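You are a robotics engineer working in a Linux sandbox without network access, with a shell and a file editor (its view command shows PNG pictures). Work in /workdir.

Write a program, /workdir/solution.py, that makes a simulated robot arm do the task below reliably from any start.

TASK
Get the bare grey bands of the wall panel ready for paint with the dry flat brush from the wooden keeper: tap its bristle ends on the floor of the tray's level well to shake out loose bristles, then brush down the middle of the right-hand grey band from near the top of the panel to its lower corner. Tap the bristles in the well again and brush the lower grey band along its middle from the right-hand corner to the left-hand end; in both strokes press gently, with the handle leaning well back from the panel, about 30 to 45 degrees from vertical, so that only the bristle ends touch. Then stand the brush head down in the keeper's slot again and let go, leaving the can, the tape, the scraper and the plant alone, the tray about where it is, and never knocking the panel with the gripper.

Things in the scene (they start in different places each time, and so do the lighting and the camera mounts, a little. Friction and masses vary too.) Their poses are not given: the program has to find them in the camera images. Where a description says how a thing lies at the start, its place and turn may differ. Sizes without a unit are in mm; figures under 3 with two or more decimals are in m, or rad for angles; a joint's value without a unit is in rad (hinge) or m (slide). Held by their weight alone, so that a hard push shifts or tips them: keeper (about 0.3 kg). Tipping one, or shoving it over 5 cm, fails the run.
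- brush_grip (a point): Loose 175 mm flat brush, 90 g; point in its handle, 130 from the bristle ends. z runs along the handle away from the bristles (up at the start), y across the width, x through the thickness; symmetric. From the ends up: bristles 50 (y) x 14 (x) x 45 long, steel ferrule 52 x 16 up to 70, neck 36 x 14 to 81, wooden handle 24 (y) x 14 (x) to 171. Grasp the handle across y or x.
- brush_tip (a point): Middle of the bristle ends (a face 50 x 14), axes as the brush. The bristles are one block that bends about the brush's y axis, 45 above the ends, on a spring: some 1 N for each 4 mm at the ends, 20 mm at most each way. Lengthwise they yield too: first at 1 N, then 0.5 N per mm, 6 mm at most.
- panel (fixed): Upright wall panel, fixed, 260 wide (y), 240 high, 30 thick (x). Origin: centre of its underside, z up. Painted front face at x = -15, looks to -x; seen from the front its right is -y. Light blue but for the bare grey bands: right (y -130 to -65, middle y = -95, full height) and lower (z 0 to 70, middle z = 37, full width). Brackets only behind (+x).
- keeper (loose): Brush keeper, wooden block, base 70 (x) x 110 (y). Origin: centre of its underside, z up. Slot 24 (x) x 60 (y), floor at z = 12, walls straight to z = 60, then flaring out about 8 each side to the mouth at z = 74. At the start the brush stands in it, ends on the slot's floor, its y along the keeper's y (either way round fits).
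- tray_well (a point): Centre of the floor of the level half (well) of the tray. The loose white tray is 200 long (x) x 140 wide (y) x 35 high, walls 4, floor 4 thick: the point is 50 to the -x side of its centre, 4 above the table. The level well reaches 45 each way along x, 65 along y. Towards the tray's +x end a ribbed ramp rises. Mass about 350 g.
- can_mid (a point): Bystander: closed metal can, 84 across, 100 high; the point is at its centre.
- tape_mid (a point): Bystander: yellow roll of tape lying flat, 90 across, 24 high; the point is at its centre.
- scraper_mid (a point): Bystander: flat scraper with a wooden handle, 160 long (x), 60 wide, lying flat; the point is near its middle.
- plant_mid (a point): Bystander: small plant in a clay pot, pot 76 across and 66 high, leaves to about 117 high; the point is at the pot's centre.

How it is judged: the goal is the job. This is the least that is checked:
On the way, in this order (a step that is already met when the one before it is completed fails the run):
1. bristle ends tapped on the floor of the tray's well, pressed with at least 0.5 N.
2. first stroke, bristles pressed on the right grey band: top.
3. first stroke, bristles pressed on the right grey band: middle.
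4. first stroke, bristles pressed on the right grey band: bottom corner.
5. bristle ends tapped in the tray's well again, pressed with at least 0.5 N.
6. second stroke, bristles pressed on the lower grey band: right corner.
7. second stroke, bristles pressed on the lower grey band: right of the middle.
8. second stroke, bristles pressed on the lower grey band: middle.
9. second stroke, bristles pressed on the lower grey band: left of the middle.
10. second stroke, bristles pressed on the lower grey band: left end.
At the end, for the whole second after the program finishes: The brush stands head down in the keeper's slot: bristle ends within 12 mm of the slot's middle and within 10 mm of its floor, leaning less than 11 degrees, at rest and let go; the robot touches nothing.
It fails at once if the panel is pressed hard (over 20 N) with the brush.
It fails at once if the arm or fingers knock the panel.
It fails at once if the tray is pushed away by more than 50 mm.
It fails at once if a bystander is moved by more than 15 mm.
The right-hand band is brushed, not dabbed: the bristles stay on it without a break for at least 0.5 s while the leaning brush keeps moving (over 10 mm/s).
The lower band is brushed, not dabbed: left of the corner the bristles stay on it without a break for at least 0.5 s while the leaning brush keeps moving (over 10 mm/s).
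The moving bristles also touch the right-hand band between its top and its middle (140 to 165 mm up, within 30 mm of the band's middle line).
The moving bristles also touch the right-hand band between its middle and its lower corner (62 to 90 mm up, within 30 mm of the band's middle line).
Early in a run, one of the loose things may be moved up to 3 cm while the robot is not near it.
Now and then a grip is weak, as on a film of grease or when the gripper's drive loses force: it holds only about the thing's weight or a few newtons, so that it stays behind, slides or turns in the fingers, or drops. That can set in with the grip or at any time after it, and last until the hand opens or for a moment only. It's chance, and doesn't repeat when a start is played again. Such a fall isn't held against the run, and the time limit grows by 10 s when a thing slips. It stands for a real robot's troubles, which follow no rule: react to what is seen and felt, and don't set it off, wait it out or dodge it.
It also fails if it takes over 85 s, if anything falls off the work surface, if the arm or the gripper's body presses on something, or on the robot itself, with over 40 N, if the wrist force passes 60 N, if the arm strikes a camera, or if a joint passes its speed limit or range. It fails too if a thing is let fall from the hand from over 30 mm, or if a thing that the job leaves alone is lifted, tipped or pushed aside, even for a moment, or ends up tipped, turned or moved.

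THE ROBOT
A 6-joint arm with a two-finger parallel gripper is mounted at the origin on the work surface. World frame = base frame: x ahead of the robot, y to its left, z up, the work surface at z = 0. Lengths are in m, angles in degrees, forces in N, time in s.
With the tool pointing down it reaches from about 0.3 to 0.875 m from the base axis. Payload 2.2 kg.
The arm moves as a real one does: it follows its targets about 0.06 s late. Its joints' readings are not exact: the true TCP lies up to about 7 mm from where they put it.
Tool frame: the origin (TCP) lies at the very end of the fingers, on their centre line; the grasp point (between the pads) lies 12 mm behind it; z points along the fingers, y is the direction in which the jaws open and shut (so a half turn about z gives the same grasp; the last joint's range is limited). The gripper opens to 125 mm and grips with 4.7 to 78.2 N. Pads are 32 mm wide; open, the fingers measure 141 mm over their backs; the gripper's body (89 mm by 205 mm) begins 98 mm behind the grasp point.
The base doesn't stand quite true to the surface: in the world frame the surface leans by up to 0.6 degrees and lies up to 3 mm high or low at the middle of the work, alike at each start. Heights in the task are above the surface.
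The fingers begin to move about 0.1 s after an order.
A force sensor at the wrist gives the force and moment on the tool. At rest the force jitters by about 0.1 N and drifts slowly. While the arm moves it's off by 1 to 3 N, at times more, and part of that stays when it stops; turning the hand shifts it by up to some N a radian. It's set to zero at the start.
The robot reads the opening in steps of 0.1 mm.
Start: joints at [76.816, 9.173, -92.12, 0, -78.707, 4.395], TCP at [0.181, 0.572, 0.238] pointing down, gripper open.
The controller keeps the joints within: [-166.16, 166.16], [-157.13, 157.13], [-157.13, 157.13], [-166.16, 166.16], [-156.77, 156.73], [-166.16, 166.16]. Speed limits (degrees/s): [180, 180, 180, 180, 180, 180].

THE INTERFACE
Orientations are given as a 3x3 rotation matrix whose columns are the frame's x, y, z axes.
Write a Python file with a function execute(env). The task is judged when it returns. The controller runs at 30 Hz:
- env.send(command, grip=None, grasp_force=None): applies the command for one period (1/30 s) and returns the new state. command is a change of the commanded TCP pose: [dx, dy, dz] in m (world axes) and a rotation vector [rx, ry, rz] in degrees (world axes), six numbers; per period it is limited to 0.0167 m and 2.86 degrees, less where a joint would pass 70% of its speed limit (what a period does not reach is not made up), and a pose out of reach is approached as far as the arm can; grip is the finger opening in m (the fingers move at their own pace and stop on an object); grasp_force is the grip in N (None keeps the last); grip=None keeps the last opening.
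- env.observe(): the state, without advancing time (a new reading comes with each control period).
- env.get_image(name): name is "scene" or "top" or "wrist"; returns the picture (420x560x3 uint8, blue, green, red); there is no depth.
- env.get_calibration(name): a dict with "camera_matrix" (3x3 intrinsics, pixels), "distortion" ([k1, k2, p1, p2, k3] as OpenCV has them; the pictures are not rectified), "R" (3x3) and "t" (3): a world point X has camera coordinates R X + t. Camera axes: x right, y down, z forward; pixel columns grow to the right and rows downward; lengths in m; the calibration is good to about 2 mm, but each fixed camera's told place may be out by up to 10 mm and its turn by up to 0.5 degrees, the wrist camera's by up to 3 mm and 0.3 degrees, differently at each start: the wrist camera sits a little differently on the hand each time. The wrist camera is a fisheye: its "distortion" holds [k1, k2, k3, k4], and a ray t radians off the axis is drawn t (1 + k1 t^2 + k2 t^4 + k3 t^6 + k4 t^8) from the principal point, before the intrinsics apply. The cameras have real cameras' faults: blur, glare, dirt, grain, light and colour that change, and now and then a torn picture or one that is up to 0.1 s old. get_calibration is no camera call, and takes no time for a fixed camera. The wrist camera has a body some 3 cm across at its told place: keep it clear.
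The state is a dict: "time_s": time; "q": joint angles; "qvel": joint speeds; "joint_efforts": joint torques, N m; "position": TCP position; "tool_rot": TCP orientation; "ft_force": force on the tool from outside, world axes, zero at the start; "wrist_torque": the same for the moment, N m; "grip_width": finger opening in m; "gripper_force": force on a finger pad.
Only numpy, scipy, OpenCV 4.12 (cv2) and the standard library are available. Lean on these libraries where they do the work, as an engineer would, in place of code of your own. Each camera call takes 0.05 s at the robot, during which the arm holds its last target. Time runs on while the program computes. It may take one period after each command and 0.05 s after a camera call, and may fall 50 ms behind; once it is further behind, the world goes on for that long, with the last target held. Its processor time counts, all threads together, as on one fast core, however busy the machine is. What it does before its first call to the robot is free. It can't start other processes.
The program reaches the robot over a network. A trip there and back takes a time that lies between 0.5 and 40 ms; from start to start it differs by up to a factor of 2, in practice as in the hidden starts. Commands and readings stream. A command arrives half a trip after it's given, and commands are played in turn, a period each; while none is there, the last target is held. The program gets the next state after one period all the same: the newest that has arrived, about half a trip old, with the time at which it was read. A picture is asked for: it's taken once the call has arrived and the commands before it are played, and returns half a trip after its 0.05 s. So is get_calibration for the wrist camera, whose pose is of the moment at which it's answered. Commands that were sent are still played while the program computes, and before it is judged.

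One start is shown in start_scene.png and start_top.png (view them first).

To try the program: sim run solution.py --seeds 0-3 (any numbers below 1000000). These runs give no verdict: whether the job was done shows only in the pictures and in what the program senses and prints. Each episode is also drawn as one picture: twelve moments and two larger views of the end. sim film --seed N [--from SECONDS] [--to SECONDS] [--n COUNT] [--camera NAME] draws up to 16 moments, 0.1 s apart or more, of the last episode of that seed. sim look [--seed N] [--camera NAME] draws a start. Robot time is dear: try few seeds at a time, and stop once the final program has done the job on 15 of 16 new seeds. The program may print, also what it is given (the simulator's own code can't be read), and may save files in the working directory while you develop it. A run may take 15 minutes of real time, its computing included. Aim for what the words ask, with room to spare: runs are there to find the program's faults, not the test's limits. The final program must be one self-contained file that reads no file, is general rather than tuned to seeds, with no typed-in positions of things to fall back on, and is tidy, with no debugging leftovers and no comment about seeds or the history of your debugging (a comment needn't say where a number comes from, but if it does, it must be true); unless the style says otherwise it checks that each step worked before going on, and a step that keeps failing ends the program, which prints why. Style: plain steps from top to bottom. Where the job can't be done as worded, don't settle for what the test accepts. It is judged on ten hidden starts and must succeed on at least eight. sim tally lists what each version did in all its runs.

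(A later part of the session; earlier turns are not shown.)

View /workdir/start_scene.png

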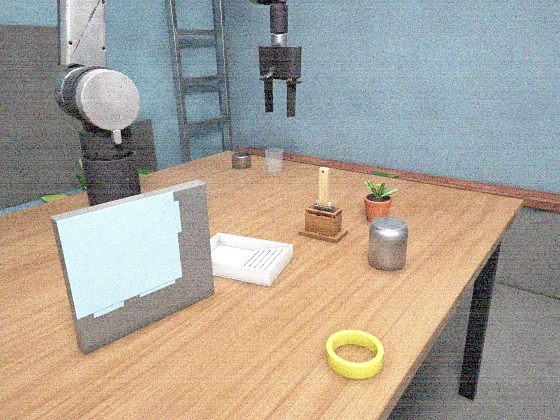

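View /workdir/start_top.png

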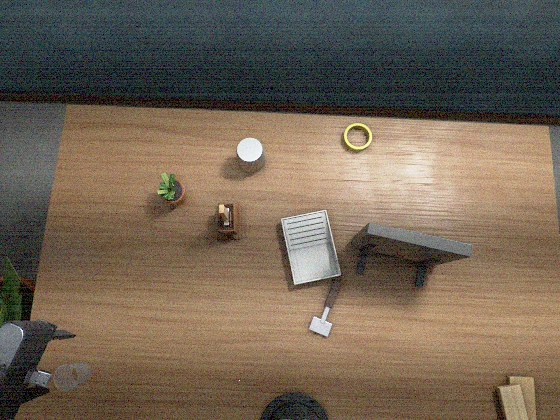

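```bash
cd /workdir && cat -n solution.py | sed -n 1,480p
```

```bash
cd /workdir && cat -n solution.py | sed -n 480,1000p
```

```bash
cd /workdir && cat ed.py mk.py tail.py dbg.py; sim tally | tail -40
```

```text
     1	"""Dust the two bare bands of a wall panel with a flat brush, and put the brush back in its keeper.
     2	
     3	Things are found by fitting wire models to the edges in the pictures: roughly with the top camera,
     4	then closely with the wrist camera. The brush is held at a slant to the fingers, so that the hand is
     5	nearly upright when the brush leans on the panel. Contact is felt with the wrist sensor. A brush that
     6	has slipped or fallen is stood in the keeper and gripped afresh, and the tap and stroke are repeated.
     7	
     8	Lengths are in m and angles in rad, except in the models of things, which are in mm.
     9	"""
    10	from types import SimpleNamespace
    11	
    12	import cv2
    13	import numpy as np
    14	from scipy import ndimage
    15	from scipy.spatial.transform import Rotation
    16	
    17	cv2.setNumThreads(1)
    18	
    19	MM = 1e-3
    20	TIME_LIMIT = 85.0
    21	EARLY = 20.0                        # s; a loose thing seen before this may have been moved since
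    22	GRIP_FORCE = 60.0
    23	OPENING = 0.06
    24	GRIP_HEIGHT = 0.130                 # from the bristle ends to the grasp point
    25	SLANT = np.radians(34)              # of the brush in the hand
    26	FRESH_HOLD = (0.0, GRIP_HEIGHT, SLANT)
    27	LEANS = np.radians([38, 36, 34])    # of the brush on the panel, from vertical; the lesser ones reach further
    28	LOOK_TILT = np.radians(-30)         # of the hand, with the wrist camera about above the fingertips
    29	PRESS = 1.6                         # N, on the panel
    30	STROKE_SPEED = 0.08
    31	STAND_OFF = 0.032                   # of the bristle ends from the panel before and after a stroke
    32	BRISTLE_GIVE = 0.004                # lengthwise, in a tap
    33	WELL_FLOOR, SLOT_FLOOR = 0.004, 0.012
    34	# From and to, as (to the right of the panel's middle, height).
    35	STROKES = {"right-hand band": ((0.095, 0.219), (0.095, 0.035)),
    36	           "lower band": ((0.098, 0.037), (-0.102, 0.037))}
    37	
    38	
    39	class Failed(Exception):
    40	    """The job cannot go on."""
    41	
    42	
    43	class Slipped(Exception):
    44	    """The brush is no longer where it was in the hand."""
    45	
    46	
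    47	# ---------------------------------------------------------------- models of the things
    48	# A pose is (x, y, z, yaw) or (x, y, z, yaw, lean).
    49	
    50	def frames(yaw, lean=0.0):
    51	    """Rotation(s) that lean the z axis towards +x and then turn about the vertical."""
    52	    yaw, lean = np.broadcast_arrays(yaw, lean)
    53	    c, s, cl, sl = np.cos(yaw), np.sin(yaw), np.cos(lean), np.sin(lean)
    54	    return np.stack([c * cl, -s, c * sl, s * cl, c, s * sl, -sl, 0 * c, cl], -1).reshape(yaw.shape + (3, 3))
    55	
    56	
    57	def wrap(angle, period=2 * np.pi):
    58	    return (angle + period / 2) % period - period / 2
    59	
    60	
    61	def spot(pose, x, y, height):
    62	    """The point at (x, y) in a thing's frame and at a height above the table."""
    63	    return np.r_[pose[:2], 0] + frames(pose[3]) @ [x, y, height]
    64	
    65	
    66	def box(x, y, z):
    67	    """Lower and upper corner, from sizes in mm: each a (from, to) pair or a width about zero."""
    68	    return np.array([v if np.ndim(v) else (-v / 2, v / 2) for v in (x, y, z)], float).T * MM
    69	
    70	
    71	def ring(x, y, z):
    72	    """The four sides of a level rectangle."""
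    73	    (x0, y0, h), (x1, y1, _) = box(x, y, (z, z))
    74	    corners = [(x0, y0, h), (x1, y0, h), (x1, y1, h), (x0, y1, h)]
    75	    return [(corners[i - 1], corners[i]) for i in range(4)]
    76	
    77	
    78	def posts(x, y, z):
    79	    """The four upright edges of a box."""
    80	    return [(a[0], b[0]) for a, b in zip(ring(x, y, z[0]), ring(x, y, z[1]))]
    81	
    82	
    83	def cage(x, y, z):
    84	    return ring(x, y, z[0]) + ring(x, y, z[1]) + posts(x, y, z)
    85	
    86	
    87	def make_model(edges, solids, piece=np.inf):
    88	    """A thing as a camera sees it: edges cut into short pieces, and the boxes that can hide them."""
    89	    pieces = []
    90	    for a, b in np.array(edges):
    91	        cuts = np.linspace(a, b, max(1, round(np.linalg.norm(b - a) / (piece * MM))) + 1)
    92	        pieces += zip(cuts[:-1], cuts[1:])
    93	    return SimpleNamespace(pieces=np.array(pieces, np.float32), solids=np.array(solids))
    94	
    95	
    96	def raised(model, height):
    97	    return make_model(model.pieces + [0, 0, height], model.solids + [0, 0, height])
    98	
    99	
   100	# The panel's x axis is taken to point out of its painted face, so that its right is +y.
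   101	PANEL = make_model(cage(30, 260, (0, 240)), [box(30, 260, (0, 240))], 45)
   102	TRAY = make_model(ring(200, 140, 35) + ring(192, 132, 35) + ring(200, 140, 0), [box(200, 140, (0, 34))], 45)
   103	KEEPER = make_model(ring(70, 110, 0) + ring(70, 110, 12) + posts(44, 80, (12, 60)) + ring(46, 82, 74) + ring(40, 76, 74),
   104	                    [box(70, 110, (0, 12)), box(44, 80, (12, 73))], 25)
   105	BRUSH = make_model(ring(14, 50, 0) + posts(14, 50, (0, 45)) + cage(16, 52, (45, 70)) + ring(14, 36, 81)
   106	                   + posts(14, 24, (81, 171)) + ring(12.5, 22.5, 171),
   107	                   [box(14, 50, (0, 45)), box(16, 52, (45, 70)), box(14, 36, (70, 81)), box(14, 24, (81, 171))], 20)
   108	# What shows of the brush in the keeper; the handle's end counts double.
   109	STANDING_BRUSH = make_model(ring(16, 52, 70) + posts(14, 24, (81, 171)) + 2 * ring(12.5, 22.5, 171), BRUSH.solids, 20)
   110	HALF_BRUSH = 0.085
   111	CENTRED_BRUSH = raised(BRUSH, -HALF_BRUSH)
   112	FULL_KEEPER = make_model([*KEEPER.pieces, *raised(BRUSH, SLOT_FLOOR).pieces],
   113	                         [*KEEPER.solids, *raised(BRUSH, SLOT_FLOOR).solids])
   114	# The fingers, closed on the handle; their ends count double.
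   115	FINGERS = make_model([edge for y in ((12, 20), (-20, -12)) for edge in 2 * ring(30, y, 0) + posts(30, y, (0, 80))],
   116	                     [box(30, (12, 20), (0, 110)), box(30, (-20, -12), (0, 110))], 20)
   117	
   118	
   119	def placed(pose, solids):
   120	    """Boxes set down in the world: (rotation, origin, boxes)."""
   121	    return frames(pose[3]), pose[:3], solids
   122	
   123	
   124	# ---------------------------------------------------------------- fitting models to pictures
   125	
   126	def hidden(points, eye, solids):
   127	    """Which points lie behind one of the boxes as seen from the eye, all in the boxes' frame."""
   128	    out = np.zeros(len(points), bool)
   129	    ray = eye - points + 1e-9
   130	    for low, high in solids:
   131	        a, b = (low + 0.3 * MM - points) / ray, (high - 0.3 * MM - points) / ray
   132	        out |= np.maximum(np.minimum(a, b).max(1), 0) < np.minimum(np.maximum(a, b).min(1), 1)
   133	    return out
   134	
   135	
   136	class View:
   137	    """A picture with its calibration, and the placed boxes that stand in the camera's way."""
   138	
   139	    def __init__(self, image, calibration, fisheye, blocks):
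   140	        self.K, self.k, self.R, self.t = (np.array(calibration[key], np.float32)
   141	                                          for key in ("camera_matrix", "distortion", "R", "t"))
   142	        self.eye = -self.R.T @ self.t
   143	        self.fisheye, self.blocks, self.slopes = fisheye, blocks, {}
   144	        image = image.astype(np.float32)
   145	        self.log = np.log(cv2.GaussianBlur(image, (0, 0), 0.6) + 0.15 * image.mean() + 1)
   146	
   147	    def project(self, points):
   148	        """Pixel columns and rows (OpenCV's own projection is too slow for this many points)."""
   149	        p = (points.reshape(-1, 3).astype(np.float32) @ self.R.T + self.t).T
   150	        x, y = p[:2] / np.maximum(p[2], 1e-3)
   151	        r2, k = x * x + y * y + 1e-12, self.k
   152	        if self.fisheye:
   153	            r = np.sqrt(r2)
   154	            a = np.arctan(r)
   155	            a2 = np.minimum(a * a, 0.64)
   156	            gain = a / r * (1 + a2 * (k[0] + a2 * (k[1] + a2 * (k[2] + a2 * k[3]))))
   157	            u, v = x * gain, y * gain
   158	        else:
   159	            gain = 1 + r2 * (k[0] + r2 * (k[1] + r2 * k[4]))
   160	            u = x * gain + 2 * k[2] * x * y + k[3] * (r2 + 2 * x * x)
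   161	            v = y * gain + 2 * k[3] * x * y + k[2] * (r2 + 2 * y * y)
   162	        shape = points.shape[:-1]
   163	        return (u * self.K[0, 0] + self.K[0, 2]).reshape(shape), (v * self.K[1, 1] + self.K[1, 2]).reshape(shape)
   164	
   165	    def colour(self, pose, xs, ys, zs):
   166	        """Log colours on a grid of points in a thing's frame, one row for each x."""
   167	        points = np.stack(np.meshgrid(xs, ys, zs, indexing="ij"), -1).reshape(len(xs), -1, 3)
   168	        pixels = self.project(points @ frames(pose[3]).T + pose[:3])
   169	        return cv2.remap(self.log, *pixels, cv2.INTER_LINEAR, borderMode=cv2.BORDER_REPLICATE)
   170	
   171	    def slope(self, blur):
   172	        """Gradients of brightness and of two colour differences, which count more: shadows hardly change them."""
   173	        if blur not in self.slopes:
   174	            mix = np.array([[1 / 3, 1 / 3, 1 / 3], [1.5, 0, -1.5], [0, 3, -3]], np.float32)
   175	            smooth = cv2.GaussianBlur(cv2.transform(self.log, mix), (0, 0), blur)
   176	            self.slopes[blur] = [cv2.Sobel(smooth, -1, d, 1 - d, scale=(blur + 1) / 8) for d in (1, 0)]
   177	        return self.slopes[blur]
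   178	
   179	    def sees(self, model, rot, place):
   180	        """Which of the model's pieces are in plain view."""
   181	        middles = model.pieces.mean(1)
   182	        seen = ~hidden(middles, (self.eye - place) @ rot, model.solids)
   183	        middles = middles @ rot.T + place
   184	        for turn, origin, solids in self.blocks:
   185	            seen &= ~hidden((middles - origin) @ turn, (self.eye - origin) @ turn, solids)
   186	        u, v = self.project(middles)
   187	        return seen & (u > 2) & (u < self.log.shape[1] - 3) & (v > 2) & (v < self.log.shape[0] - 3)
   188	
   189	    def share_seen(self, model, pose):
   190	        """The share of the model's near side that is in the picture and not behind something else."""
   191	        rot = frames(*pose[3:])
   192	        near_side = ~hidden(model.pieces.mean(1), (self.eye - pose[:3]) @ rot, model.solids)
   193	        return self.sees(model, rot, pose[:3]).sum() / near_side.sum()
   194	
   195	    def edge_contrast(self, pieces, rots, places, blur):
   196	        """For each pose, the weighted sum of the contrast (0 to 1) across the pieces, and the sum of the weights."""
   197	        u, v = self.project(pieces.reshape(-1, 3) @ rots.astype(np.float32).transpose(0, 2, 1)
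   198	                            + places[:, None].astype(np.float32))
   199	        u0, v0, du, dv = u[:, ::2], v[:, ::2], u[:, 1::2] - u[:, ::2], v[:, 1::2] - v[:, ::2]
   200	        length = np.hypot(du, dv) + 1e-6
   201	        samples = (0.15, 0.38, 0.62, 0.85)
   202	        gx, gy = (sum(cv2.remap(g, u0 + f * du, v0 + f * dv, cv2.INTER_LINEAR) for f in samples)
   203	                  for g in self.slope(blur))
   204	        across, along = gx * dv[..., None] - gy * du[..., None], gx * du[..., None] + gy * dv[..., None]
   205	        across, along = (np.sqrt(np.einsum("ijk,ijk->ij", g, g)) for g in (across, along))
   206	        contrast = np.maximum(across - 0.7 * along, 0) / (length * len(samples))
   207	        weight = np.minimum(length, 12)
   208	        return (weight * contrast / (contrast + 0.12)).sum(1), weight.sum(1)
   209	
   210	
   211	def in_world(poses):
   212	    return frames(*poses.T[3:]), poses[:, :3]
   213	
   214	
   215	def support(model, views, poses, blur, locate=in_world):
   216	    """Mean edge contrast for each of some nearby poses; what is in view is judged at the middle one."""
   217	    rots, places = locate(poses)
   218	    total, weight = np.zeros(len(poses)), 30.0
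   219	    for view in views:
   220	        seen = view.sees(model, rots[len(poses) // 2], places[len(poses) // 2])
   221	        if seen.any():
   222	            contrast, weights = view.edge_contrast(model.pieces[seen], rots, places, blur)
   223	            total, weight = total + contrast, weight + weights
   224	    return total / weight
   225	
   226	
   227	def grid(centre, steps, counts):
   228	    """All poses up to `counts` steps to either side of the centre."""
   229	    axes = [c + s * np.arange(-n, n + 1) if s else [c] for c, s, n in np.broadcast(centre, steps, counts)]
   230	    return np.stack(np.meshgrid(*axes, indexing="ij"), -1).reshape(-1, len(axes))
   231	
   232	
   233	def best(fits):
   234	    """Of some (support, pose) pairs, the one with most support."""
   235	    return max(fits, key=lambda fit: fit[0])
   236	
   237	
   238	def polish(model, views, pose, steps, locate=in_world):
   239	    """Climb to the nearest best fit with ever finer steps. Returns (support, pose)."""
   240	    for level, blur in enumerate((1.5, 0.7, 0.7, 0.7)):
   241	        for _ in range(4):
   242	            poses = grid(pose, np.array(steps) / 2 ** level, 1)
   243	            scores = support(model, views, poses, blur, locate)
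   244	            if scores.max() <= scores[len(poses) // 2]:
   245	                break
   246	            pose = poses[scores.argmax()]
   247	    return scores.max(), pose
   248	
   249	
   250	def search(model, views, guesses, reach, step, blur=1.5, fine=(0, 0.04)):
   251	    """Best fit within `reach` of the guesses; `fine` gives the polishing steps for z and the angles."""
   252	    starts = []
   253	    for guess in guesses:
   254	        poses = grid(guess, [step, step] + [0] * len(fine), round(reach / step))
   255	        starts.append(best(zip(support(model, views, poses, blur), poses)))
   256	    starts.sort(key=lambda start: -start[0])
   257	    return best(polish(model, views, pose, [step / 2, step / 2, *fine]) for _, pose in starts[:2])
   258	
   259	
   260	def turned(pose, degrees):
   261	    return [np.r_[pose[:3], pose[3] + turn, pose[4:]] for turn in np.radians(degrees)]
   262	
   263	
   264	def blobs(view, height, cue, size, count):
   265	    """Poses within reach at which a rectangle (mm) at this height stands out most in a colour cue."""
   266	    cell = 6 * MM
   267	    xs, ys = np.arange(0.1, 1.0, cell), np.arange(-0.75, 0.75, cell)
   268	    plan = cue(view.colour(np.zeros(4), xs, ys, [height])).astype(np.float32)
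   269	    half = int(max(size) * MM / 2 / cell) + 10
   270	    offsets = np.dstack(np.mgrid[-half:half + 1, -half:half + 1]) * cell
   271	    yaws, maps = np.radians(np.arange(0, 180, 10)), []
   272	    for yaw in yaws:
   273	        beyond = (np.abs(offsets @ frames(yaw)[:2, :2]) - np.array(size) * MM / 2).max(-1)
   274	        inner, outer = beyond < 0, (beyond > 0) & (beyond < 0.03)
   275	        maps.append(cv2.filter2D(plan, -1, (inner / inner.sum() - outer / outer.sum()).astype(np.float32)))
   276	    strength, turn = np.max(maps, 0), np.argmax(maps, 0)
   277	    x, y = np.meshgrid(xs, ys, indexing="ij")
   278	    strength[(np.hypot(x, y) > 0.88) | (x < 0.22) | (np.abs(y) > 0.62)] = -np.inf
   279	    found = []
   280	    for _ in range(count):
   281	        peak = np.unravel_index(strength.argmax(), strength.shape)
   282	        found.append(np.array([x[peak], y[peak], 0, yaws[turn[peak]]]))
   283	        strength[np.hypot(x - x[peak], y - y[peak]) < 0.07] = -np.inf
   284	    return found
   285	
   286	
   287	def blueness(plan):
   288	    return plan[..., 0] - plan[..., 2]
   289	
   290	
   291	def whiteness(plan):
   292	    return plan[..., 0]
   293	
   294	
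   295	def greenness(plan):
   296	    return np.minimum(plan[..., 1] - plan[..., 2], plan[..., 1] - plan[..., 0] - 0.15)
   297	
   298	
   299	def woodwork(plan):
   300	    """Fine dark detail among wood colours, away from any larger patch of another colour."""
   301	    plan = cv2.GaussianBlur(plan, (0, 0), 0.6)
   302	    small = cv2.resize(plan, None, fx=0.25, fy=0.25, interpolation=cv2.INTER_AREA)
   303	    change = plan - cv2.resize(ndimage.median_filter(small, (11, 11, 1)), plan.shape[1::-1])
   304	    red, light = change[..., 2] - change[..., 1], change.mean(-1)
   305	    yellow = (change[..., 1] - change[..., 0] > 0.2) & (red < 0)
   306	    foreign = ndimage.binary_erosion(red < -0.08, np.ones((5, 5))) | (cv2.blur(yellow * 1.0, (15, 15)) > 0.2)
   307	    detail = cv2.morphologyEx(light, cv2.MORPH_BLACKHAT, np.ones((7, 7)))
   308	    return np.minimum(detail, 0.5) * (red > -0.04) * ~ndimage.binary_dilation(foreign, iterations=6)
   309	
   310	
   311	# ---------------------------------------------------------------- the arm
   312	# The hand frame has its origin at the TCP, z back along the fingers and x towards the wrist camera.
   313	# A hold says how the brush sits in it: (offset across the handle, height of the grasp point, slant).
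   314	
   315	RATE = 30
   316	FLIP = np.diag([1.0, -1.0, -1.0])
   317	TCP = np.zeros(3)
   318	GRASP = np.array([0, 0, 0.012])
   319	SENSOR = np.array([0, 0, 0.23])
   320	JOINT_RANGE = np.radians([166.16, 157.13, 157.13, 166.16, 156.73, 166.16])
   321	JOINT_AXES = np.array([(0, 0, 1), (0, 1, 0), (0, -1, 0), (0, 0, 1), (0, -1, 0), (0, 0, 1)], float)
   322	LINKS = np.array([(0, 0.0159, 0.3396), (0, 0, 0.4041), (0, 0, 0), (0, -0.0618, 0.5444), (0, 0, 0), (0, 0, 0.3934)])
   323	
   324	
   325	def solve_joints(pose, q=None):
   326	    """Joint angles for a hand pose by Newton steps; None near a joint's limit, a straight elbow or a straight wrist."""
   327	    if q is None:
   328	        bearing = np.arctan2(pose[1], pose[0])
   329	        q = np.array([bearing, 0.3, -1.5, 0, -1.3, bearing - pose[3]])
   330	    goal = frames(*pose[3:]) @ np.diag([-1.0, 1.0, -1.0])
   331	    for _ in range(15):
   332	        rot, at, axes, origins = np.eye(3), np.zeros(3), [], []
   333	        for turn, axis, link in zip(Rotation.from_rotvec(JOINT_AXES * q[:, None]).as_matrix(), JOINT_AXES, LINKS):
   334	            axes.append(rot @ axis)
   335	            origins.append(at)
   336	            rot = rot @ turn
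   337	            at = at + rot @ link
   338	        error = np.r_[pose[:3] - at, cv2.Rodrigues(goal @ rot.T)[0].ravel()]
   339	        if np.abs(error).max() < 1e-3:
   340	            return q if q[2] < -0.3 and q[4] < -0.2 and (np.abs(q) < JOINT_RANGE - 0.07).all() else None
   341	        jacobian = np.hstack([np.cross(axes, at - np.array(origins)), axes]).T
   342	        step = np.linalg.lstsq(jacobian, error, rcond=None)[0]
   343	        q = q + step / max(1, np.abs(step).max() / 0.4)
   344	    return None
   345	
   346	
   347	def fingers(opening):
   348	    half = opening / MM / 2
   349	    return [box(32, (half, half + 10), (0, 110)), box(32, (-half - 10, -half), (0, 110))]
   350	
   351	
   352	def fill(solids):
   353	    """Points throughout some boxes, at most 25 mm apart."""
   354	    return np.vstack([grid((low + high) / 2, (high - low) / 2 / n, n)
   355	                      for low, high in solids for n in [np.ceil((high - low) / 0.05)]])
   356	
   357	
   358	# Fingers, body, camera and wrist.
   359	HAND_POINTS = fill(fingers(OPENING) + [box(89, 205, (110, 200)), box((50, 95), 70, (180, 230)), box(110, 110, (200, 400))])
   360	BRUSH_POINTS = fill(BRUSH.solids)
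   361	
   362	
   363	def tip_of(hold):
   364	    """The bristle ends in the hand frame."""
   365	    return GRASP + frames(0.0, hold[2]) @ [hold[0], 0, -hold[1]]
   366	
   367	
   368	def hand_for(pose, point):
   369	    """The hand pose that brings a point of the hand frame to the place given in `pose`."""
   370	    return np.r_[pose[:3] - frames(*pose[3:]) @ point, pose[3:]]
   371	
   372	
   373	class Arm:
   374	    def __init__(self, env):
   375	        self.env, self.state = env, env.observe()
   376	        self.grip, self.hold = OPENING, None
   377	        self.wrenches = [np.zeros(6)]
   378	        self.pose = np.zeros(5)
   379	        self.sync()
   380	
   381	    def sync(self):
   382	        """At rest: take the measured pose for the commanded one."""
   383	        self.sent = self.state["position"], self.state["tool_rot"]
   384	        hand = self.state["tool_rot"] @ FLIP
   385	        yaw = self.pose[3] + wrap(np.arctan2(-hand[0, 1], hand[1, 1]) - self.pose[3])
   386	        self.pose = np.r_[self.state["position"], yaw, np.arctan2(-hand[2, 0], hand[2, 2])]
   387	
   388	    def step(self, pose):
   389	        """Command a hand pose for one period."""
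   390	        place, rot = pose[:3].copy(), frames(*pose[3:]) @ FLIP
   391	        turn = Rotation.from_matrix(rot @ self.sent[1].T).as_rotvec(degrees=True)
   392	        self.state = self.env.send(np.r_[place - self.sent[0], turn], self.grip, GRIP_FORCE)
   393	        self.sent, self.pose = (place, rot), pose.copy()
   394	        self.wrenches.append(np.r_[self.state["ft_force"], self.state["wrist_torque"]])
   395	        if self.hold is not None and self.state["grip_width"] < 0.012:
   396	            self.hold = None
   397	            raise Slipped("the brush has left the hand")
   398	
   399	    def wait(self, seconds):
   400	        for _ in range(round(seconds * RATE)):
   401	            self.step(self.pose)
   402	
   403	    def settle(self):
   404	        self.wait(0.27)
   405	        if np.linalg.norm(self.state["position"] - self.pose[:3]) > 0.008:
   406	            self.wait(0.3)
   407	            self.sync()
   408	
   409	    def wrench(self, periods):
   410	        return np.mean(self.wrenches[-periods:], 0)
   411	
   412	    def where(self, point):
   413	        """The commanded pose, given for a point of the hand."""
   414	        return hand_for(self.pose, -point)
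   415	
   416	    def path(self, stops, point, speed, blend):
   417	        """Hand poses, one a period, that carry a point of the hand through the stops with rounded corners."""
   418	        stops = np.array([self.where(point), *stops])
   419	        legs = np.diff(stops, axis=0)
   420	        lengths = np.maximum(np.linalg.norm(legs[:, :3], axis=1), 0.32 * np.linalg.norm(legs[:, 3:], axis=1))
   421	        times = np.r_[0, np.cumsum(lengths / speed + 1e-6)]
   422	        window = np.hanning(round(blend * RATE) + 2)[1:-1]
   423	        ticks = np.arange(2 - len(window), times[-1] * RATE + len(window)) / RATE
   424	        axes = [np.convolve(np.interp(ticks, times, axis), window / window.sum(), "valid") for axis in stops.T]
   425	        return [hand_for(pose, point) for pose in np.transpose(axes)]
   426	
   427	    def haste(self, path):
   428	        """The greatest TCP or joint speed along a path, as a share of what is allowed; None if it is out of reach."""
   429	        q = np.radians(self.state["q"])
   430	        fastest = np.linalg.norm(np.diff(path, axis=0)[:, :3], axis=1).max() * RATE / 0.48
   431	        for pose in path[::-3][::-1]:
   432	            last, q = q, solve_joints(pose, q)
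   433	            if q is None:
   434	                return None
   435	            fastest = max(fastest, np.abs(q - last).max() * RATE / 3 / 1.9)
   436	        return fastest
   437	
   438	    def follow(self, path):
   439	        start = self.wrench(3)
   440	        for pose in path:
   441	            self.step(pose)
   442	            if np.linalg.norm((self.wrench(2) - start)[:3]) > 18:
   443	                raise Failed("the arm has met something in its way")
   444	
   445	    def move(self, goal, point=TCP, speed=0.15):
   446	        """A short straight move."""
   447	        self.follow(self.path([goal], point, speed, 0.35))
   448	
   449	    def lower(self, distance, speed, force, rest):
   450	        """Go straight down until the force from below has grown by `force`. Returns whether it did."""
   451	        for _ in range(int(distance / speed * RATE)):
   452	            self.step(self.pose - [0, 0, speed / RATE, 0, 0])
   453	            if self.wrench(3)[2] - rest[2] > force:
   454	                return True
   455	        return False
   456	
   457	    def grip_is_firm(self):
   458	        return self.state["gripper_force"] > 0.6 * GRIP_FORCE
   459	
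   460	    def open(self):
   461	        self.grip, self.hold = OPENING, None
   462	        self.wait(0.45)
   463	
   464	    def view(self, camera, *blocks, pictures=3):
   465	        """At rest: a view from the median of some pictures, which takes out grain and a torn one."""
   466	        image = np.median([self.env.get_image(camera) for _ in range(pictures)], 0)
   467	        self.state = self.env.observe()
   468	        self.sync()
   469	        hand = fingers(self.state["grip_width"]) + [box(38, 205, (108, 200))]
   470	        return View(image, self.env.get_calibration(camera), camera == "wrist",
   471	                    [(self.state["tool_rot"] @ FLIP, self.state["position"], hand), *blocks])
   472	
   473	
   474	# ---------------------------------------------------------------- getting about
   475	
   476	MARGIN = 0.018
   477	
   478	
   479	def clearance(poses, obstacles, hold=None):
   480	    """The least distance from the hand, and the brush if it is held, to some placed boxes."""
```

```text
   480	    """The least distance from the hand, and the brush if it is held, to some placed boxes."""
   481	    points = HAND_POINTS
   482	    if hold is not None:
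   483	        points = np.vstack([points, BRUSH_POINTS @ frames(0.0, hold[2]).T + tip_of(hold)])
   484	    rots, places = in_world(np.array(poses))
   485	    points = (points @ rots.transpose(0, 2, 1) + places[:, None]).reshape(-1, 3)
   486	    gaps = []
   487	    for turn, origin, solids in obstacles:
   488	        local = (points - origin) @ turn
   489	        gaps += [np.linalg.norm(local - np.clip(local, low, high), axis=1).min() for low, high in solids]
   490	    return min(gaps)
   491	
   492	
   493	def panel_block(site):
   494	    return placed(site.panel, PANEL.solids)
   495	
   496	
   497	def ease(arm, poses, obstacles, margin):
   498	    """How well the hand can take these poses: 1 with room and joint travel to spare, 0 or less if it cannot."""
   499	    joints = [solve_joints(pose) for pose in poses]
   500	    if any(q is None for q in joints):
   501	        return -1.0
   502	    spare = min(min((JOINT_RANGE - np.abs(q)).min() / 0.35, -q[4] / 0.6, -q[2] / 0.6) for q in joints)
   503	    return min(1.0, spare, (clearance(poses, obstacles, arm.hold) - margin) / 0.02)
   504	
   505	
   506	def choose(arm, options, poses_for, obstacles, purpose, margin=MARGIN):
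   507	    """The easiest of some options, with a preference for the earlier ones."""
   508	    rated = [(ease(arm, poses_for(option), obstacles, margin), option) for option in options]
   509	    usable = [(rating - 0.6 * i / len(rated), option) for i, (rating, option) in enumerate(rated) if rating > 0]
   510	    if not usable:
   511	        raise Failed(f"there is no clear pose within reach to {purpose}")
   512	    return best(usable)[1]
   513	
   514	
   515	def both_ways(arm, yaw):
   516	    """A direction and its opposite, the one nearer to the hand's present yaw first."""
   517	    return sorted([wrap(yaw), wrap(yaw + np.pi)], key=lambda y: abs(y - arm.pose[3]))
   518	
   519	
   520	def travel(arm, site, goal, point=TCP):
   521	    """Take a point of the hand to the goal: up, across above the loose things, round or over the panel, and down."""
   522	    goal = hand_for(np.array(goal), point)
   523	    point, low, speed = (GRASP, 0.23, 0.46) if arm.hold is None else (tip_of(arm.hold), 0.155, 0.42)
   524	    start, goal = arm.where(point), hand_for(goal, -point)
   525	    corner = np.r_[spot(site.panel, 0.06, 0.21, 0.0), (start[3:] + goal[3:]) / 2]
   526	    panel = [panel_block(site)]
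   527	    needed = min(MARGIN, clearance([arm.pose], panel, arm.hold) - 2 * MM)
   528	    for height, via in ((low, []), (low, [corner]), (0.30, []), (0.30, [corner])):
   529	        stops = [np.r_[stop[:2], max(stop[2], height), stop[3:]] for stop in (start, *via, goal)] + [goal]
   530	        path = arm.path(stops, point, speed, 0.5)
   531	        haste = arm.haste(path) if clearance(path[::2], panel, arm.hold) >= needed else None
   532	        if haste is not None:
   533	            arm.follow(arm.path(stops, point, speed / max(1, haste), 0.5))
   534	            arm.settle()
   535	            return
   536	    raise Failed("there is no clear way to the next pose")
   537	
   538	
   539	# ---------------------------------------------------------------- finding the things
   540	
   541	def survey(arm):
   542	    """Rough poses from the fixed cameras."""
   543	    site = SimpleNamespace(home=arm.pose, top=arm.view("top"), scene=arm.view("scene"))
   544	    score, panel = best(search(PANEL, [site.top], turned(guess, (-8, 0, 8)), 0.048, 0.008)
   545	                        for guess in blobs(site.top, 0.24, blueness, (30, 260), 3))
   546	    if score < 0.3:
   547	        raise Failed("the panel is not to be seen")
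   548	    site.panel = max(turned(panel, (0, 180)), key=lambda pose: paint_contrast(site.scene, pose))
   549	    site.panel[3] = wrap(site.panel[3])
   550	    score, tray = best(search(TRAY, [site.top], turned(guess, (-8, 0, 8)), 0.018, 0.006)
   551	                       for guess in blobs(site.top, 0.03, whiteness, (200, 140), 2))
   552	    if score < 0.3:
   553	        raise Failed("the tray is not to be seen")
   554	    site.tray = max(turned(tray, (0, 180)), key=lambda pose: ribbing(site.top, pose))
   555	    fits = [search(FULL_KEEPER, [site.top], turned(guess, range(0, 180, 15)), 0.02, 0.005, blur=1.0)
   556	            for guess in blobs(site.top, 0.04, woodwork, (70, 100), 7)]
   557	    site.bystanders = tall_bystanders(site)
   558	    site.keeper_guesses = [pose for _, pose in sorted(fits, key=lambda fit: -fit[0])]
   559	    return site
   560	
   561	
   562	def tall_bystanders(site):
   563	    """Placed boxes round what looks most like the can and the plant."""
   564	    cans = [pose for pose in blobs(site.top, 0.1, blueness, (70, 70), 14)
   565	            if np.linalg.norm(pose[:2] - site.tray[:2]) > 0.1 and np.linalg.norm(pose[:2] - site.panel[:2]) > 0.2]
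   566	    return [placed(pose, [box(85, 85, (0, 115))]) for pose in cans[:1] + blobs(site.top, 0.09, greenness, (60, 60), 1)]
   567	
   568	
   569	def paint_contrast(view, panel):
   570	    """Positive if the panel's front is this way round: it shows the camera blue above grey, or the other face is plain."""
   571	    side = np.sign((view.eye - panel[:3]) @ frames(panel[3])[:, 0])
   572	    paint, band = (blueness(view.colour(panel, [side * 0.015], np.linspace(-0.04, 0.04, 9), zs)).mean()
   573	                   for zs in (np.linspace(0.12, 0.2, 9), [0.03, 0.04]))
   574	    return side * (paint - band - 0.06)
   575	
   576	
   577	def ribbing(view, tray):
   578	    """How striped the +x half of the tray is."""
   579	    profile = view.colour(tray, np.arange(8, 85, 4) * MM, np.arange(-40, 41, 4) * MM, [0.02]).mean((1, 2))
   580	    return np.median(np.abs(np.diff(profile, 2)))
   581	
   582	
   583	def measure_panel(arm, site):
   584	    """Look down on the panel with the wrist camera, and note how far from there the scene camera puts it."""
   585	    travel(arm, site, [*spot(site.panel, 0, 0, 0.34), site.panel[3], 0])
   586	    for _ in range(3):
   587	        score, panel = search(PANEL, [arm.view("wrist")], turned(site.panel, (-4, -2, 0, 2, 4)), 0.028, 0.004,
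   588	                              fine=(0.004, 0.015))
   589	        if score > 0.25:
   590	            break
   591	    else:
   592	        raise Failed("the wrist camera does not find the panel")
   593	    site.panel = panel
   594	    guesses = [panel + [0, 0, z, 0] for z in (-0.012, 0, 0.012, 0.024)]
   595	    site.scene_error = (search(PANEL, [site.scene], guesses, 0.028, 0.004, fine=(0.004, 0))[1] - panel)[:3]
   596	
   597	
   598	def find_keeper(arm, site):
   599	    """Look at the likely places in turn until the wrist camera sees the keeper. Returns the brush's pose in it."""
   600	    for guess in site.keeper_guesses[:4]:
   601	        try:
   602	            travel(arm, site, [*guess[:2], 0.29, keeper_yaw(arm, site, guess), 0])
   603	        except Failed:
   604	            continue
   605	        view = arm.view("wrist", panel_block(site))
   606	        near = [g for g in site.keeper_guesses if np.linalg.norm(g[:2] - guess[:2]) < 0.2]
   607	        fits = [search(FULL_KEEPER, [view], turned(g, range(0, 180, 12)), 0.05, 0.005, blur=2.0) for g in near]
   608	        score, site.keeper = best((score * view.share_seen(FULL_KEEPER, pose), pose) for score, pose in fits)
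   609	        brush = see_standing_brush(arm, site, view) if score > 0.23 else None
   610	        if brush is not None:
   611	            return brush
   612	    raise Failed("the keeper with the brush is not to be found")
   613	
   614	
   615	def keeper_poses(keeper, yaw, hold):
   616	    """The hand's poses with the upright brush in the slot and above it."""
   617	    return [hand_for(np.r_[keeper[:2], height, yaw, -hold[2]], tip_of(hold)) for height in (SLOT_FLOOR, 0.16)]
   618	
   619	
   620	def keeper_yaw(arm, site, keeper, hold=FRESH_HOLD):
   621	    """Which way round the hand has room at the keeper. A steeply tilted hand comes down to the can and the plant."""
   622	    obstacles = [panel_block(site)] + (site.bystanders if abs(hold[2]) > np.radians(45) else [])
   623	    return choose(arm, both_ways(arm, keeper[3]), lambda yaw: keeper_poses(keeper, yaw, hold), obstacles,
   624	                  "work at the keeper", margin=0.008)
   625	
   626	
   627	def see_standing_brush(arm, site, first_view=None):
   628	    """Look into the keeper from either side of the handle. Returns the brush's pose, or None if it is not there."""
   629	    site.keeper[3] = yaw = keeper_yaw(arm, site, site.keeper)
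   630	    if first_view is None:
   631	        travel(arm, site, [*site.keeper[:2], 0.25, yaw, 0])
   632	        first_view = arm.view("wrist", panel_block(site))
   633	    travel(arm, site, [*spot(site.keeper, -0.02, 0, 0.23), yaw, LOOK_TILT], GRASP)
   634	    views = [first_view, arm.view("wrist", panel_block(site))]
   635	    keeper_score, keeper = search(FULL_KEEPER, views, turned(site.keeper, (-8, -4, 0, 4, 8)), 0.03, 0.003)
   636	    for view in views:
   637	        view.blocks.append(placed(keeper, KEEPER.solids))
   638	    guesses = [np.r_[keeper[:2], SLOT_FLOOR, keeper[3], lean] for lean in np.radians(np.arange(-10, 11, 2))]
   639	    score, brush = search(STANDING_BRUSH, views, guesses, 0.008, 0.002, fine=(0, 0.03, 0.015))
   640	    if score < max(0.24, 0.95 * keeper_score):
   641	        return None
   642	    for view in views:
   643	        view.blocks[-1] = frames(*brush[3:]), brush[:3], BRUSH.solids
   644	    site.keeper = polish(KEEPER, views, keeper, [0.002, 0.002, 0, 0.02])[1]
   645	    site.keeper_seen = arm.state["time_s"]
   646	    return brush
   647	
   648	
   649	def measure_hold(arm, site):
   650	    """Show the brush to the scene camera, beside the panel, and update the hold if the brush has moved."""
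   651	    travel(arm, site, [*spot(site.panel, 0.06, 0.22, 0.36), site.panel[3], np.clip(-arm.hold[2], -SLANT, SLANT)])
   652	    view = arm.view("scene")
   653	    # The fingers show just where the hand is in the picture, despite the errors of calibration.
   654	    _, _, hand_solids = view.blocks.pop()
   655	    poses = grid(arm.pose + np.r_[site.scene_error, 0, 0], [0.001, 0, 0.001, 0, 0], 9)
   656	    hand = poses[support(FINGERS, [view], poses, 0.7).argmax()]
   657	    turn, origin = frames(*hand[3:]), hand[:3]
   658	    view.blocks.append((turn, origin, hand_solids))
   659	
   660	    def in_hand(holds):
   661	        rots = frames(0.0, holds[:, 2])
   662	        tips = GRASP + rots[:, :, 0] * holds[:, :1] - rots[:, :, 2] * holds[:, 1:2]
   663	        return turn @ rots, origin + tips @ turn.T
   664	
   665	    def scan(centre, step, counts, slants, blur):
   666	        grids = [grid([*centre, slant], [step, step, 0], counts) for slant in slants]
   667	        return [best(zip(support(BRUSH, [view], holds, blur, in_hand), holds)) for holds in grids]
   668	
   669	    unmoved, _ = best(scan(arm.hold[:2], 0.001, (4, 8, 0), arm.hold[2] + np.radians(np.arange(-1.5, 1.6, 0.75)), 0.7))
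   670	    starts = sorted(scan((0, 0.135), 0.003, (6, 13, 0), np.radians(np.arange(-60, 100, 2.5)), 1.0), key=lambda s: -s[0])
   671	    score, hold = best(polish(BRUSH, [view], start, [0.002, 0.002, 0.02], in_hand) for _, start in starts[:3])
   672	    if score > 1.12 * unmoved:
   673	        print(f"The brush has moved in the hand, its ends by {np.linalg.norm(tip_of(hold) - tip_of(arm.hold)) / MM:.0f} mm.")
   674	        arm.hold = hold
   675	
   676	
   677	# ---------------------------------------------------------------- handling the brush
   678	
   679	def close_on_handle(arm, hold):
   680	    """Close the fingers; open and close them again if the pads do not press as hard as they should."""
   681	    for _ in range(3):
   682	        arm.grip = 0.0
   683	        arm.wait(0.55)
   684	        if not 0.019 < arm.state["grip_width"] < 0.03:
   685	            break
   686	        if arm.grip_is_firm():
   687	            arm.hold = np.array(hold)
   688	            return
   689	        print("The grip is weak: gripping again.")
   690	        arm.open()
   691	    arm.open()
   692	    raise Slipped("the fingers got no firm grip on the handle")
   693	
   694	
   695	def let_go(arm):
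   696	    """Take the load off the bristles, open the hand and raise it clear of the standing brush."""
   697	    arm.step(arm.pose + [0, 0, 0.002, 0, 0])
   698	    arm.open()
   699	    arm.move(arm.pose + [0, 0, 0.06, 0, 0], speed=0.3)
   700	
   701	
   702	def take_brush(arm, brush):
   703	    """Grip the standing brush across its width, at a slant, and start to lift it. A weak grip puts it down again."""
   704	    place = brush[:3] + frames(*brush[3:])[:, 2] * GRIP_HEIGHT
   705	    grasp = np.r_[place[:2], SLOT_FLOOR + GRIP_HEIGHT, brush[3], brush[4] - SLANT]
   706	    arm.follow(arm.path([grasp + [0, 0, 0.065, 0, 0], grasp], GRASP, 0.15, 0.35))
   707	    arm.wait(0.1)
   708	    close_on_handle(arm, FRESH_HOLD)
   709	    arm.move(grasp + [0, 0, 0.04, 0, 0], GRASP)
   710	    if not arm.grip_is_firm():
   711	        arm.wait(0.2)
   712	        arm.lower(0.042, 0.04, 2.0, arm.wrench(3))
   713	        let_go(arm)
   714	        raise Slipped("the grip has gone weak")
   715	
   716	
   717	def above_well(arm, site, height):
   718	    """The pose of the upright brush's ends over the middle of the well, turned so that the hand has room."""
   719	    def pose(yaw, z):
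   720	        return np.r_[spot(site.tray, -0.05, 0, z), yaw, -SLANT]
   721	
   722	    yaws = wrap(site.tray[3], np.pi) + np.radians([0, 25, -25, 50, -50, 75, -75, 100, -100])
   723	    return pose(choose(arm, yaws, lambda yaw: [hand_for(pose(yaw, z), tip_of(arm.hold)) for z in (0, 0.16)],
   724	                       [panel_block(site)], "tap in the well"), height)
   725	
   726	
   727	def measure_tray(arm, site):
   728	    """Look past the held brush at the tray."""
   729	    travel(arm, site, above_well(arm, site, 0.155) + [0, 0, 0, 0, SLANT + LOOK_TILT], tip_of(arm.hold))
   730	    for _ in range(3):
   731	        view = arm.view("wrist", panel_block(site))
   732	        score, tray = search(TRAY, [view], turned(site.tray, range(-15, 16, 5)), 0.05, 0.005)
   733	        if score > 0.3:
   734	            site.tray = tray
   735	            return
   736	    raise Failed("the wrist camera does not find the tray")
   737	
   738	
   739	def tap(arm, site):
   740	    """Tap the bristle ends on the floor of the well."""
   741	    tip, above = tip_of(arm.hold), above_well(arm, site, 0.042)
   742	    travel(arm, site, above, tip)
   743	    arm.wait(0.1)
   744	    rest = arm.wrench(4)
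   745	    touched = arm.lower(0.026, 0.055, 3.0, rest) or arm.lower(0.028, 0.022, 1.6, rest)
   746	    arm.wait(0.17)
   747	    force, height = arm.wrench(3)[2] - rest[2], arm.where(tip)[2] + BRISTLE_GIVE
   748	    if not touched or force < 1.0 or abs(height - WELL_FLOOR) > 0.012:
   749	        raise Slipped("the bristles did not meet the well's floor where they should")
   750	    print(f"Tapped in the well with {force:.1f} N.")
   751	
   752	
   753	def at_panel(site, gap, place, lean):
   754	    """The pose of the bristle ends at a place on the panel, with their edge a gap away from it."""
   755	    ends = site.panel[:3] + frames(site.panel[3]) @ [0.015 + 0.007 * np.cos(lean) + gap, *place]
   756	    return np.r_[ends, site.panel[3], lean - SLANT]
   757	
   758	
   759	def stroke(arm, site, start, end):
   760	    """Bring the leaning brush to the panel and draw it along a band, keeping the pressure light and even."""
   761	    tip, axes = tip_of(arm.hold), frames(site.panel[3])
   762	    lean = choose(arm, LEANS, lambda a: [hand_for(at_panel(site, STAND_OFF, p, a), tip) for p in (start, end)],
   763	                  [panel_block(site)], "brush the panel", margin=0.01)
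   764	    travel(arm, site, at_panel(site, STAND_OFF, start, lean), tip)
   765	    arm.wait(0.1)
   766	    rest, lever = arm.wrench(4), (frames(*arm.pose[3:]) @ (SENSOR - tip))[2]
   767	
   768	    def pressure():
   769	        """The moment about the panel's width shows the push on the bristles more clearly than the force does."""
   770	        return (rest - arm.wrench(2))[3:] @ axes[:, 1] / lever
   771	
   772	    gap, fault = STAND_OFF, None
   773	    while pressure() < (1.3 if gap > 0.012 else 0.6) and gap > -0.012:
   774	        gap -= np.interp(gap, [0.010, 0.016, STAND_OFF - 0.003, STAND_OFF], [0.02, 0.05, 0.05, 0.015]) / RATE
   775	        arm.step(hand_for(at_panel(site, gap, start, lean), tip))
   776	    place, pushes = np.array(start), [PRESS]
   777	    if not -0.0115 < gap < 0.010:
   778	        fault = "the bristles did not meet the panel where they should"
   779	    else:
   780	        # The stroke starts and ends gently, after a moment in which the pressure builds up.
   781	        periods = np.linalg.norm(np.subtract(end, start)) / STROKE_SPEED * RATE
   782	        for share in np.convolve(np.clip(np.arange(-14, periods + 10) / periods, 0, 1), np.ones(7) / 7, "valid"):
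   783	            pushes.append(pressure())
   784	            if max(pushes[-2:]) < 0.5 or pushes[-1] > 6 or abs(gap) > 0.015:
   785	                fault = "the bristles did not stay on the band"
   786	                break
   787	            gap += np.clip(0.006 * (pushes[-1] - PRESS), -0.01, 0.03) / RATE
   788	            place = start + share * np.subtract(end, start)
   789	            arm.step(hand_for(at_panel(site, gap, place, lean), tip))
   790	    away = [at_panel(site, STAND_OFF, place, lean), at_panel(site, STAND_OFF, np.maximum(place, (0.0, 0.07)), lean)]
   791	    arm.follow(arm.path(away, tip, 0.2, 0.3))
   792	    if fault:
   793	        raise Slipped(fault)
   794	    print(f"Brushed at a lean of {np.degrees(lean):.0f} degrees with {min(pushes[12:]):.1f} to {max(pushes):.1f} N.")
   795	
   796	
   797	def stand_brush(arm, site):
   798	    """Stand the held brush in the keeper's slot and let go."""
   799	    for attempt in range(3):
   800	        measure_hold(arm, site)
   801	        site.keeper[3] = keeper_yaw(arm, site, site.keeper, arm.hold)
   802	        if attempt or site.keeper_seen < EARLY:
   803	            recheck_keeper(arm, site)
   804	        tip = tip_of(arm.hold)
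   805	        above = np.r_[site.keeper[:2], 0.096, site.keeper[3], -arm.hold[2]]
   806	        travel(arm, site, above, tip)
   807	        rest = arm.wrench(4)
   808	        landed = arm.lower(0.07, 0.075, 5.0, rest) or arm.lower(0.035, 0.025, 1.8, rest)
   809	        height = arm.where(tip)[2]
   810	        if landed and height < SLOT_FLOOR + 0.018:
   811	            let_go(arm)
   812	            return
   813	        arm.move(above, tip)
   814	    raise Failed("the brush does not go into the keeper's slot")
   815	
   816	
   817	def recheck_keeper(arm, site):
   818	    """Look past the held brush at the keeper, in case it has been moved."""
   819	    tilt = np.clip(-arm.hold[2], LOOK_TILT, 0)
   820	    aside = 0.07 if arm.hold[2] > np.radians(42) else 0.0
   821	    back = np.interp(tilt, [LOOK_TILT, 0], [0.12, 0.04])
   822	    poses = [np.r_[spot([*site.keeper[:3], yaw], -back, aside, height), yaw, tilt]
   823	             for yaw in (site.keeper[3], np.arctan2(site.keeper[1], site.keeper[0])) for height in (0.30, 0.41)]
   824	    travel(arm, site, choose(arm, poses, lambda pose: [pose], [panel_block(site)], "look at the keeper", margin=0.03))
   825	    view = arm.view("wrist", panel_block(site))
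   826	    score, keeper = search(KEEPER, [view], turned(site.keeper, range(-15, 16, 5)), 0.04, 0.004)
   827	    old_score, _ = polish(KEEPER, [view], site.keeper, [0.0015, 0.0015, 0, 0.01])
   828	    if score > max(0.25, 1.15 * old_score):
   829	        site.keeper = keeper
   830	
   831	
   832	def find_fallen_brush(arm, site):
   833	    """Take the arm out of the way, see what has changed on the table, and look there with the wrist camera."""
   834	    travel(arm, site, site.home)
   835	    fits = []
   836	    for camera, before in (("top", site.top), ("scene", site.scene)):
   837	        change = arm.view(camera, panel_block(site))
   838	        change.log -= before.log
   839	        change.log -= cv2.resize(ndimage.median_filter(change.log[::10, ::10], (9, 9, 1)), change.log.shape[1::-1])
   840	        for guess in blobs(change, 0.015, lambda plan: np.minimum(np.abs(plan).max(-1), 0.3), (170, 40), 4):
   841	            fits.append(search(CENTRED_BRUSH, [change], lying(guess, (-20, -10, 0, 10, 20), (90, 70)), 0.042, 0.007,
   842	                               fine=(0, 0.05, 0)))
   843	    fits.sort(key=lambda fit: -fit[0])
   844	    for _, guess in fits[:3]:
   845	        views, yaw = [], np.arctan2(guess[1], guess[0])
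   846	        for side in (-0.05, 0.05):
   847	            travel(arm, site, [*spot(np.r_[guess[:3], yaw], -0.02, side, 0.29), yaw, 0])
   848	            views.append(arm.view("wrist", panel_block(site)))
   849	        score, brush = search(CENTRED_BRUSH, views, lying(guess, range(-18, 19, 6), (90, 75, 60, 105)), 0.032, 0.004,
   850	                              blur=2.0, fine=(0.005, 0.04, 0.06))
   851	        if score > 0.4:
   852	            return brush
   853	    raise Failed("the fallen brush is not to be seen lying on its flat side")
   854	
   855	
   856	def lying(guess, turns, leans):
   857	    """Poses of the brush's middle near a guess, either way round, with its lower end on the table."""
   858	    return [np.r_[guess[:2], 0.008 + HALF_BRUSH * abs(np.cos(lean)), guess[3] + turn + way, lean]
   859	            for turn in np.radians(turns) for way in (0, np.pi) for lean in np.radians(leans)]
   860	
   861	
   862	def pick_up(arm, site, brush):
   863	    """Grip the fallen brush by its handle, with the hand tilted towards the handle's end, and lift it."""
   864	    axis = frames(*brush[3:])[:, 2]
   865	
   866	    def grasp_for(option):
   867	        height, tilt, way = option
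   868	        place = brush[:3] + axis * (height - HALF_BRUSH)
   869	        lowest = 0.016 * np.sin(tilt) + 0.012 * np.cos(tilt) + 0.002
   870	        slide = max(0, lowest - place[2]) / np.cos(tilt)
   871	        angles = [wrap(brush[3] + (way < 0) * np.pi), way * tilt]
   872	        return np.r_[place + frames(*angles)[:, 2] * slide, angles]
   873	
   874	    def can_stand(hold):
   875	        return any(ease(arm, keeper_poses(site.keeper, yaw, hold), [panel_block(site), *site.bystanders], 0.012) > 0
   876	                   for yaw in both_ways(arm, site.keeper[3]))
   877	
   878	    def poses_for(option):
   879	        return [hand_for(grasp_for(option) + [0, 0, lift, 0, 0], GRASP) for lift in (0, 0.22)]
   880	
   881	    options = [(height, max(0, brush[4] - slant), way) for way in (1, -1) for slant in np.radians((55, 40, 68, 80, 90))
   882	               for height in (GRIP_HEIGHT, 0.155, 0.11) if can_stand((0, height, way * min(slant, brush[4])))]
   883	    obstacles = [panel_block(site), placed(site.keeper, KEEPER.solids), *site.bystanders]
   884	    option = choose(arm, options, poses_for, obstacles, "pick up the fallen brush", margin=0.004)
   885	    grasp = grasp_for(option)
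   886	    travel(arm, site, grasp + [0, 0, 0.04, 0, 0], GRASP)
   887	    rest = arm.wrench(4)
   888	    if arm.lower(0.025, 0.05, 4.0, rest) or arm.lower(0.021, 0.02, 3.0, rest):
   889	        arm.move(arm.pose + [0, 0, 0.003, 0, 0])
   890	    slant = option[2] * brush[4] - grasp[4]
   891	    tip = (brush[:3] - axis * HALF_BRUSH - arm.where(GRASP)[:3]) @ frames(grasp[3], grasp[4] + slant)
   892	    close_on_handle(arm, (tip[0], -tip[2], slant))
   893	    arm.move(arm.pose + [0, 0, 0.08, 0, 0])
   894	
   895	
   896	def return_brush(arm, site, look_until=np.inf):
   897	    """Get the brush to stand in the keeper, from the hand or from wherever it has fallen.
   898	
   899	    Returns its pose as seen there, or None if it was put down later than `look_until`.
   900	    """
   901	    for _ in range(5):
   902	        try:
   903	            if arm.hold is not None:
   904	                stand_brush(arm, site)
   905	                if arm.state["time_s"] > look_until:
   906	                    return None
   907	            elif arm.grip == 0:
   908	                arm.open()
   909	            if np.linalg.norm(arm.pose[:2] - site.keeper[:2]) < 0.15:
   910	                brush = see_standing_brush(arm, site)
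   911	                if brush is not None:
   912	                    return brush
   913	            pick_up(arm, site, find_fallen_brush(arm, site))
   914	        except Slipped as slip:
   915	            print(f"Putting the brush back: {slip}.")
   916	    raise Failed("the brush keeps getting away")
   917	
   918	
   919	# ---------------------------------------------------------------- the job
   920	
   921	def do_job(arm):
   922	    site = survey(arm)
   923	    measure_panel(arm, site)
   924	    brush = find_keeper(arm, site)
   925	    for band, (start, end) in STROKES.items():
   926	        for _ in range(4):
   927	            try:
   928	                if arm.hold is None:
   929	                    take_brush(arm, brush)
   930	                    measure_tray(arm, site)
   931	                tap(arm, site)
   932	                stroke(arm, site, start, end)
   933	                break
   934	            except Slipped as slip:
   935	                print(f"Starting the {band} again: {slip}.")
   936	                brush = return_brush(arm, site)
   937	        else:
   938	            raise Failed(f"the {band} could not be brushed in four tries")
   939	    brush = return_brush(arm, site, look_until=TIME_LIMIT - 6)
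   940	    if brush is None:
   941	        print("Done: the brush was felt to land in the slot; there is no time left for a last look.")
   942	    else:
   943	        offset, lean = np.linalg.norm(brush[:2] - site.keeper[:2]) / MM, abs(np.degrees(brush[4]))
   944	        print(f"Done: the brush stands {offset:.0f} mm from the slot's middle and leans {lean:.0f} degrees.")
   945	
   946	
   947	def execute(env):
   948	    try:
   949	        do_job(Arm(env))
   950	    except Failed as reason:
   951	        print(f"Stopped: {reason}.")
```

```text
class Ed:
    def __init__(s,f='solution.py'): s.f=f; s.s=open(f).read()
    def rep(s,a,b):
        assert s.s.count(a)==1,(s.s.count(a),a)
        s.s=s.s.replace(a,b)
    def fn(s,name,new,nxt):
        a=s.s.index('def '+name+'('); b=s.s.index(nxt,a); s.s=s.s[:a]+new+s.s[b:]
    def save(s): open(s.f,'w').write(s.s)
# builds dev.py = solution.py + logging wrapper (+ optional injected fault, for testing recovery)
import sys
s=open('solution.py').read().replace('def execute(env):','def execute_(env):')
s+='''
FAULT=%s
_search=search
def search(model,views,*a,**k):
    r=_search(model,views,*a,**k)
    if views[0].fisheye: print('   fit',[n for n,m in globals().items() if m is model][0],'%%.2f'%%r[0],r[1])
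    return r
'''%(sys.argv[1] if len(sys.argv)>1 else None)+open('tail.py').read()
open('dev.py','w').write(s)

class Rec:
    def __init__(s,env): s.env=env; s.D={'shots':[],'log':[]}; s.st=None; s.ims=[]; s.on=0; s.done=False; s.key=int(round(env.get_calibration('top')['t'][0]*1e4))
    def observe(s): s.st=s.env.observe(); return s.st
    def send(s,*a,**k):
        if FAULT:
            kind,t0=FAULT[s.key]; c,g,f=a; t=s.st['time_s']
            if t>t0 and not s.done and g==0:
                s.on=s.on or t
                if kind=='weak': f=4.7
                if kind=='drop':
                    if t<s.on+.5: g=.03
                    else: s.done=True
            elif s.on: s.done=True
            a=(c,g,f)
        s.st=s.env.send(*a,**k); s.D['log'].append(s.st); return s.st
    def get_image(s,n):
        im=s.env.get_image(n); s.ims.append(im); return im
    def get_calibration(s,n):
        c=s.env.get_calibration(n); s.D['shots'].append((n,s.ims[:1],c,s.st)); s.ims=[]; return c
def execute(env):
    import pickle,os,traceback
    np.set_printoptions(precision=4,suppress=True,linewidth=170)
    r=Rec(env)
    if FAULT: print('FAULT',FAULT[r.key])
    try: execute_(r)
    except Exception: print(traceback.format_exc())
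    k='%.4f'%env.get_calibration('top')['t'][0]; print('log',k)
    pickle.dump(r.D,open('data/%s.pkl'%k,'wb'))
import numpy as np,cv2,pickle
from solution import *
np.set_printoptions(precision=3,suppress=True,linewidth=170)
on_table=in_world
def draw(im,v,m,pose,col,s=1,place=in_world,off=(0,0)):
    r,p=place(np.array([pose])); r,p=r[0],p[0]
    P=m.pieces[v.sees(m,r,p)]@r.T+p
    u,w=v.project(P)
    for a,b in zip(u,w): cv2.line(im,*[(int(((a[k]-off[0]+.5)*s-.5)*16),int(((b[k]-off[1]+.5)*s-.5)*16)) for k in (0,1)],col,1,cv2.LINE_AA,4)
def fixed(i):
    S=pickle.load(open(f'fix/s{i}.pkl','rb'))
    ims=[np.median([s[1] for s in S if s[0]==n],0).astype(np.uint8) for n in ('scene','top')]
    return ims,[View(im,S[k][2],False,[]) for k,im in enumerate(ims)]
def sheet(ims,n,f='m.png'):
    ims=ims+[ims[0]*0]*(-len(ims)%n)
    cv2.imwrite(f,np.vstack([np.hstack(ims[i:i+n]) for i in range(0,len(ims),n)]))
def load(k):
    D=pickle.load(open(f'data/{k}.pkl','rb')); V=[]
    for n,ims,c,s in D['shots']:
        if not ims: continue
        im=np.median(ims,0).astype(np.uint8)
        v=View(im,c,n=='wrist',[(s['tool_rot']@FLIP,s['position'],fingers(s['grip_width'])+[box(38,205,(108,200))])]); v.im=im; v.s=s; v.n=n; V.append(v)
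    return D,V
version 1, probe.py: 1 runs, on seeds 0; peak wrist force 2 N, highest fall 0 mm, largest shift of a thing to be left alone 0 mm
version 2, probe2.py: 14 runs, on seeds 0-13; peak wrist force 0 N, highest fall 0 mm, largest shift of a thing to be left alone 0 mm
version 3, dev.py: 2 runs, on seeds 4,6; peak wrist force 5 N, highest fall 0 mm, largest shift of a thing to be left alone 0 mm
version 4, dev.py: 3 runs, on seeds 0,3,13; peak wrist force 4 N, highest fall 0 mm, largest shift of a thing to be left alone 0 mm
version 5, dev.py: 4 runs, on seeds 1-2,11,13; peak wrist force 5 N, highest fall 0 mm, largest shift of a thing to be left alone 0 mm
version 6, dev.py: 4 runs, on seeds 5,7-9; peak wrist force 9 N, highest fall 130 mm, largest shift of a thing to be left alone 0 mm
version 7, dev.py: 8 runs, on seeds 20-27; peak wrist force 4 N, highest fall 0 mm, largest shift of a thing to be left alone 0 mm
version 8, dev.py: 5 runs, on seeds 6,8,10,12,26; peak wrist force 14 N, highest fall 115 mm, largest shift of a thing to be left alone 9 mm
version 9, dev.py: 5 runs, on seeds 0-4; peak wrist force 7 N, highest fall 207 mm, largest shift of a thing to be left alone 0 mm
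version 10, solution.py: 8 runs, on seeds 100-107; peak wrist force 5 N, highest fall 0 mm, largest shift of a thing to be left alone 0 mm
version 11, solution.py as it stands: 16 runs, on seeds 200-215; peak wrist force 5 N, highest fall 0 mm, largest shift of a thing to be left alone 9 mm
```

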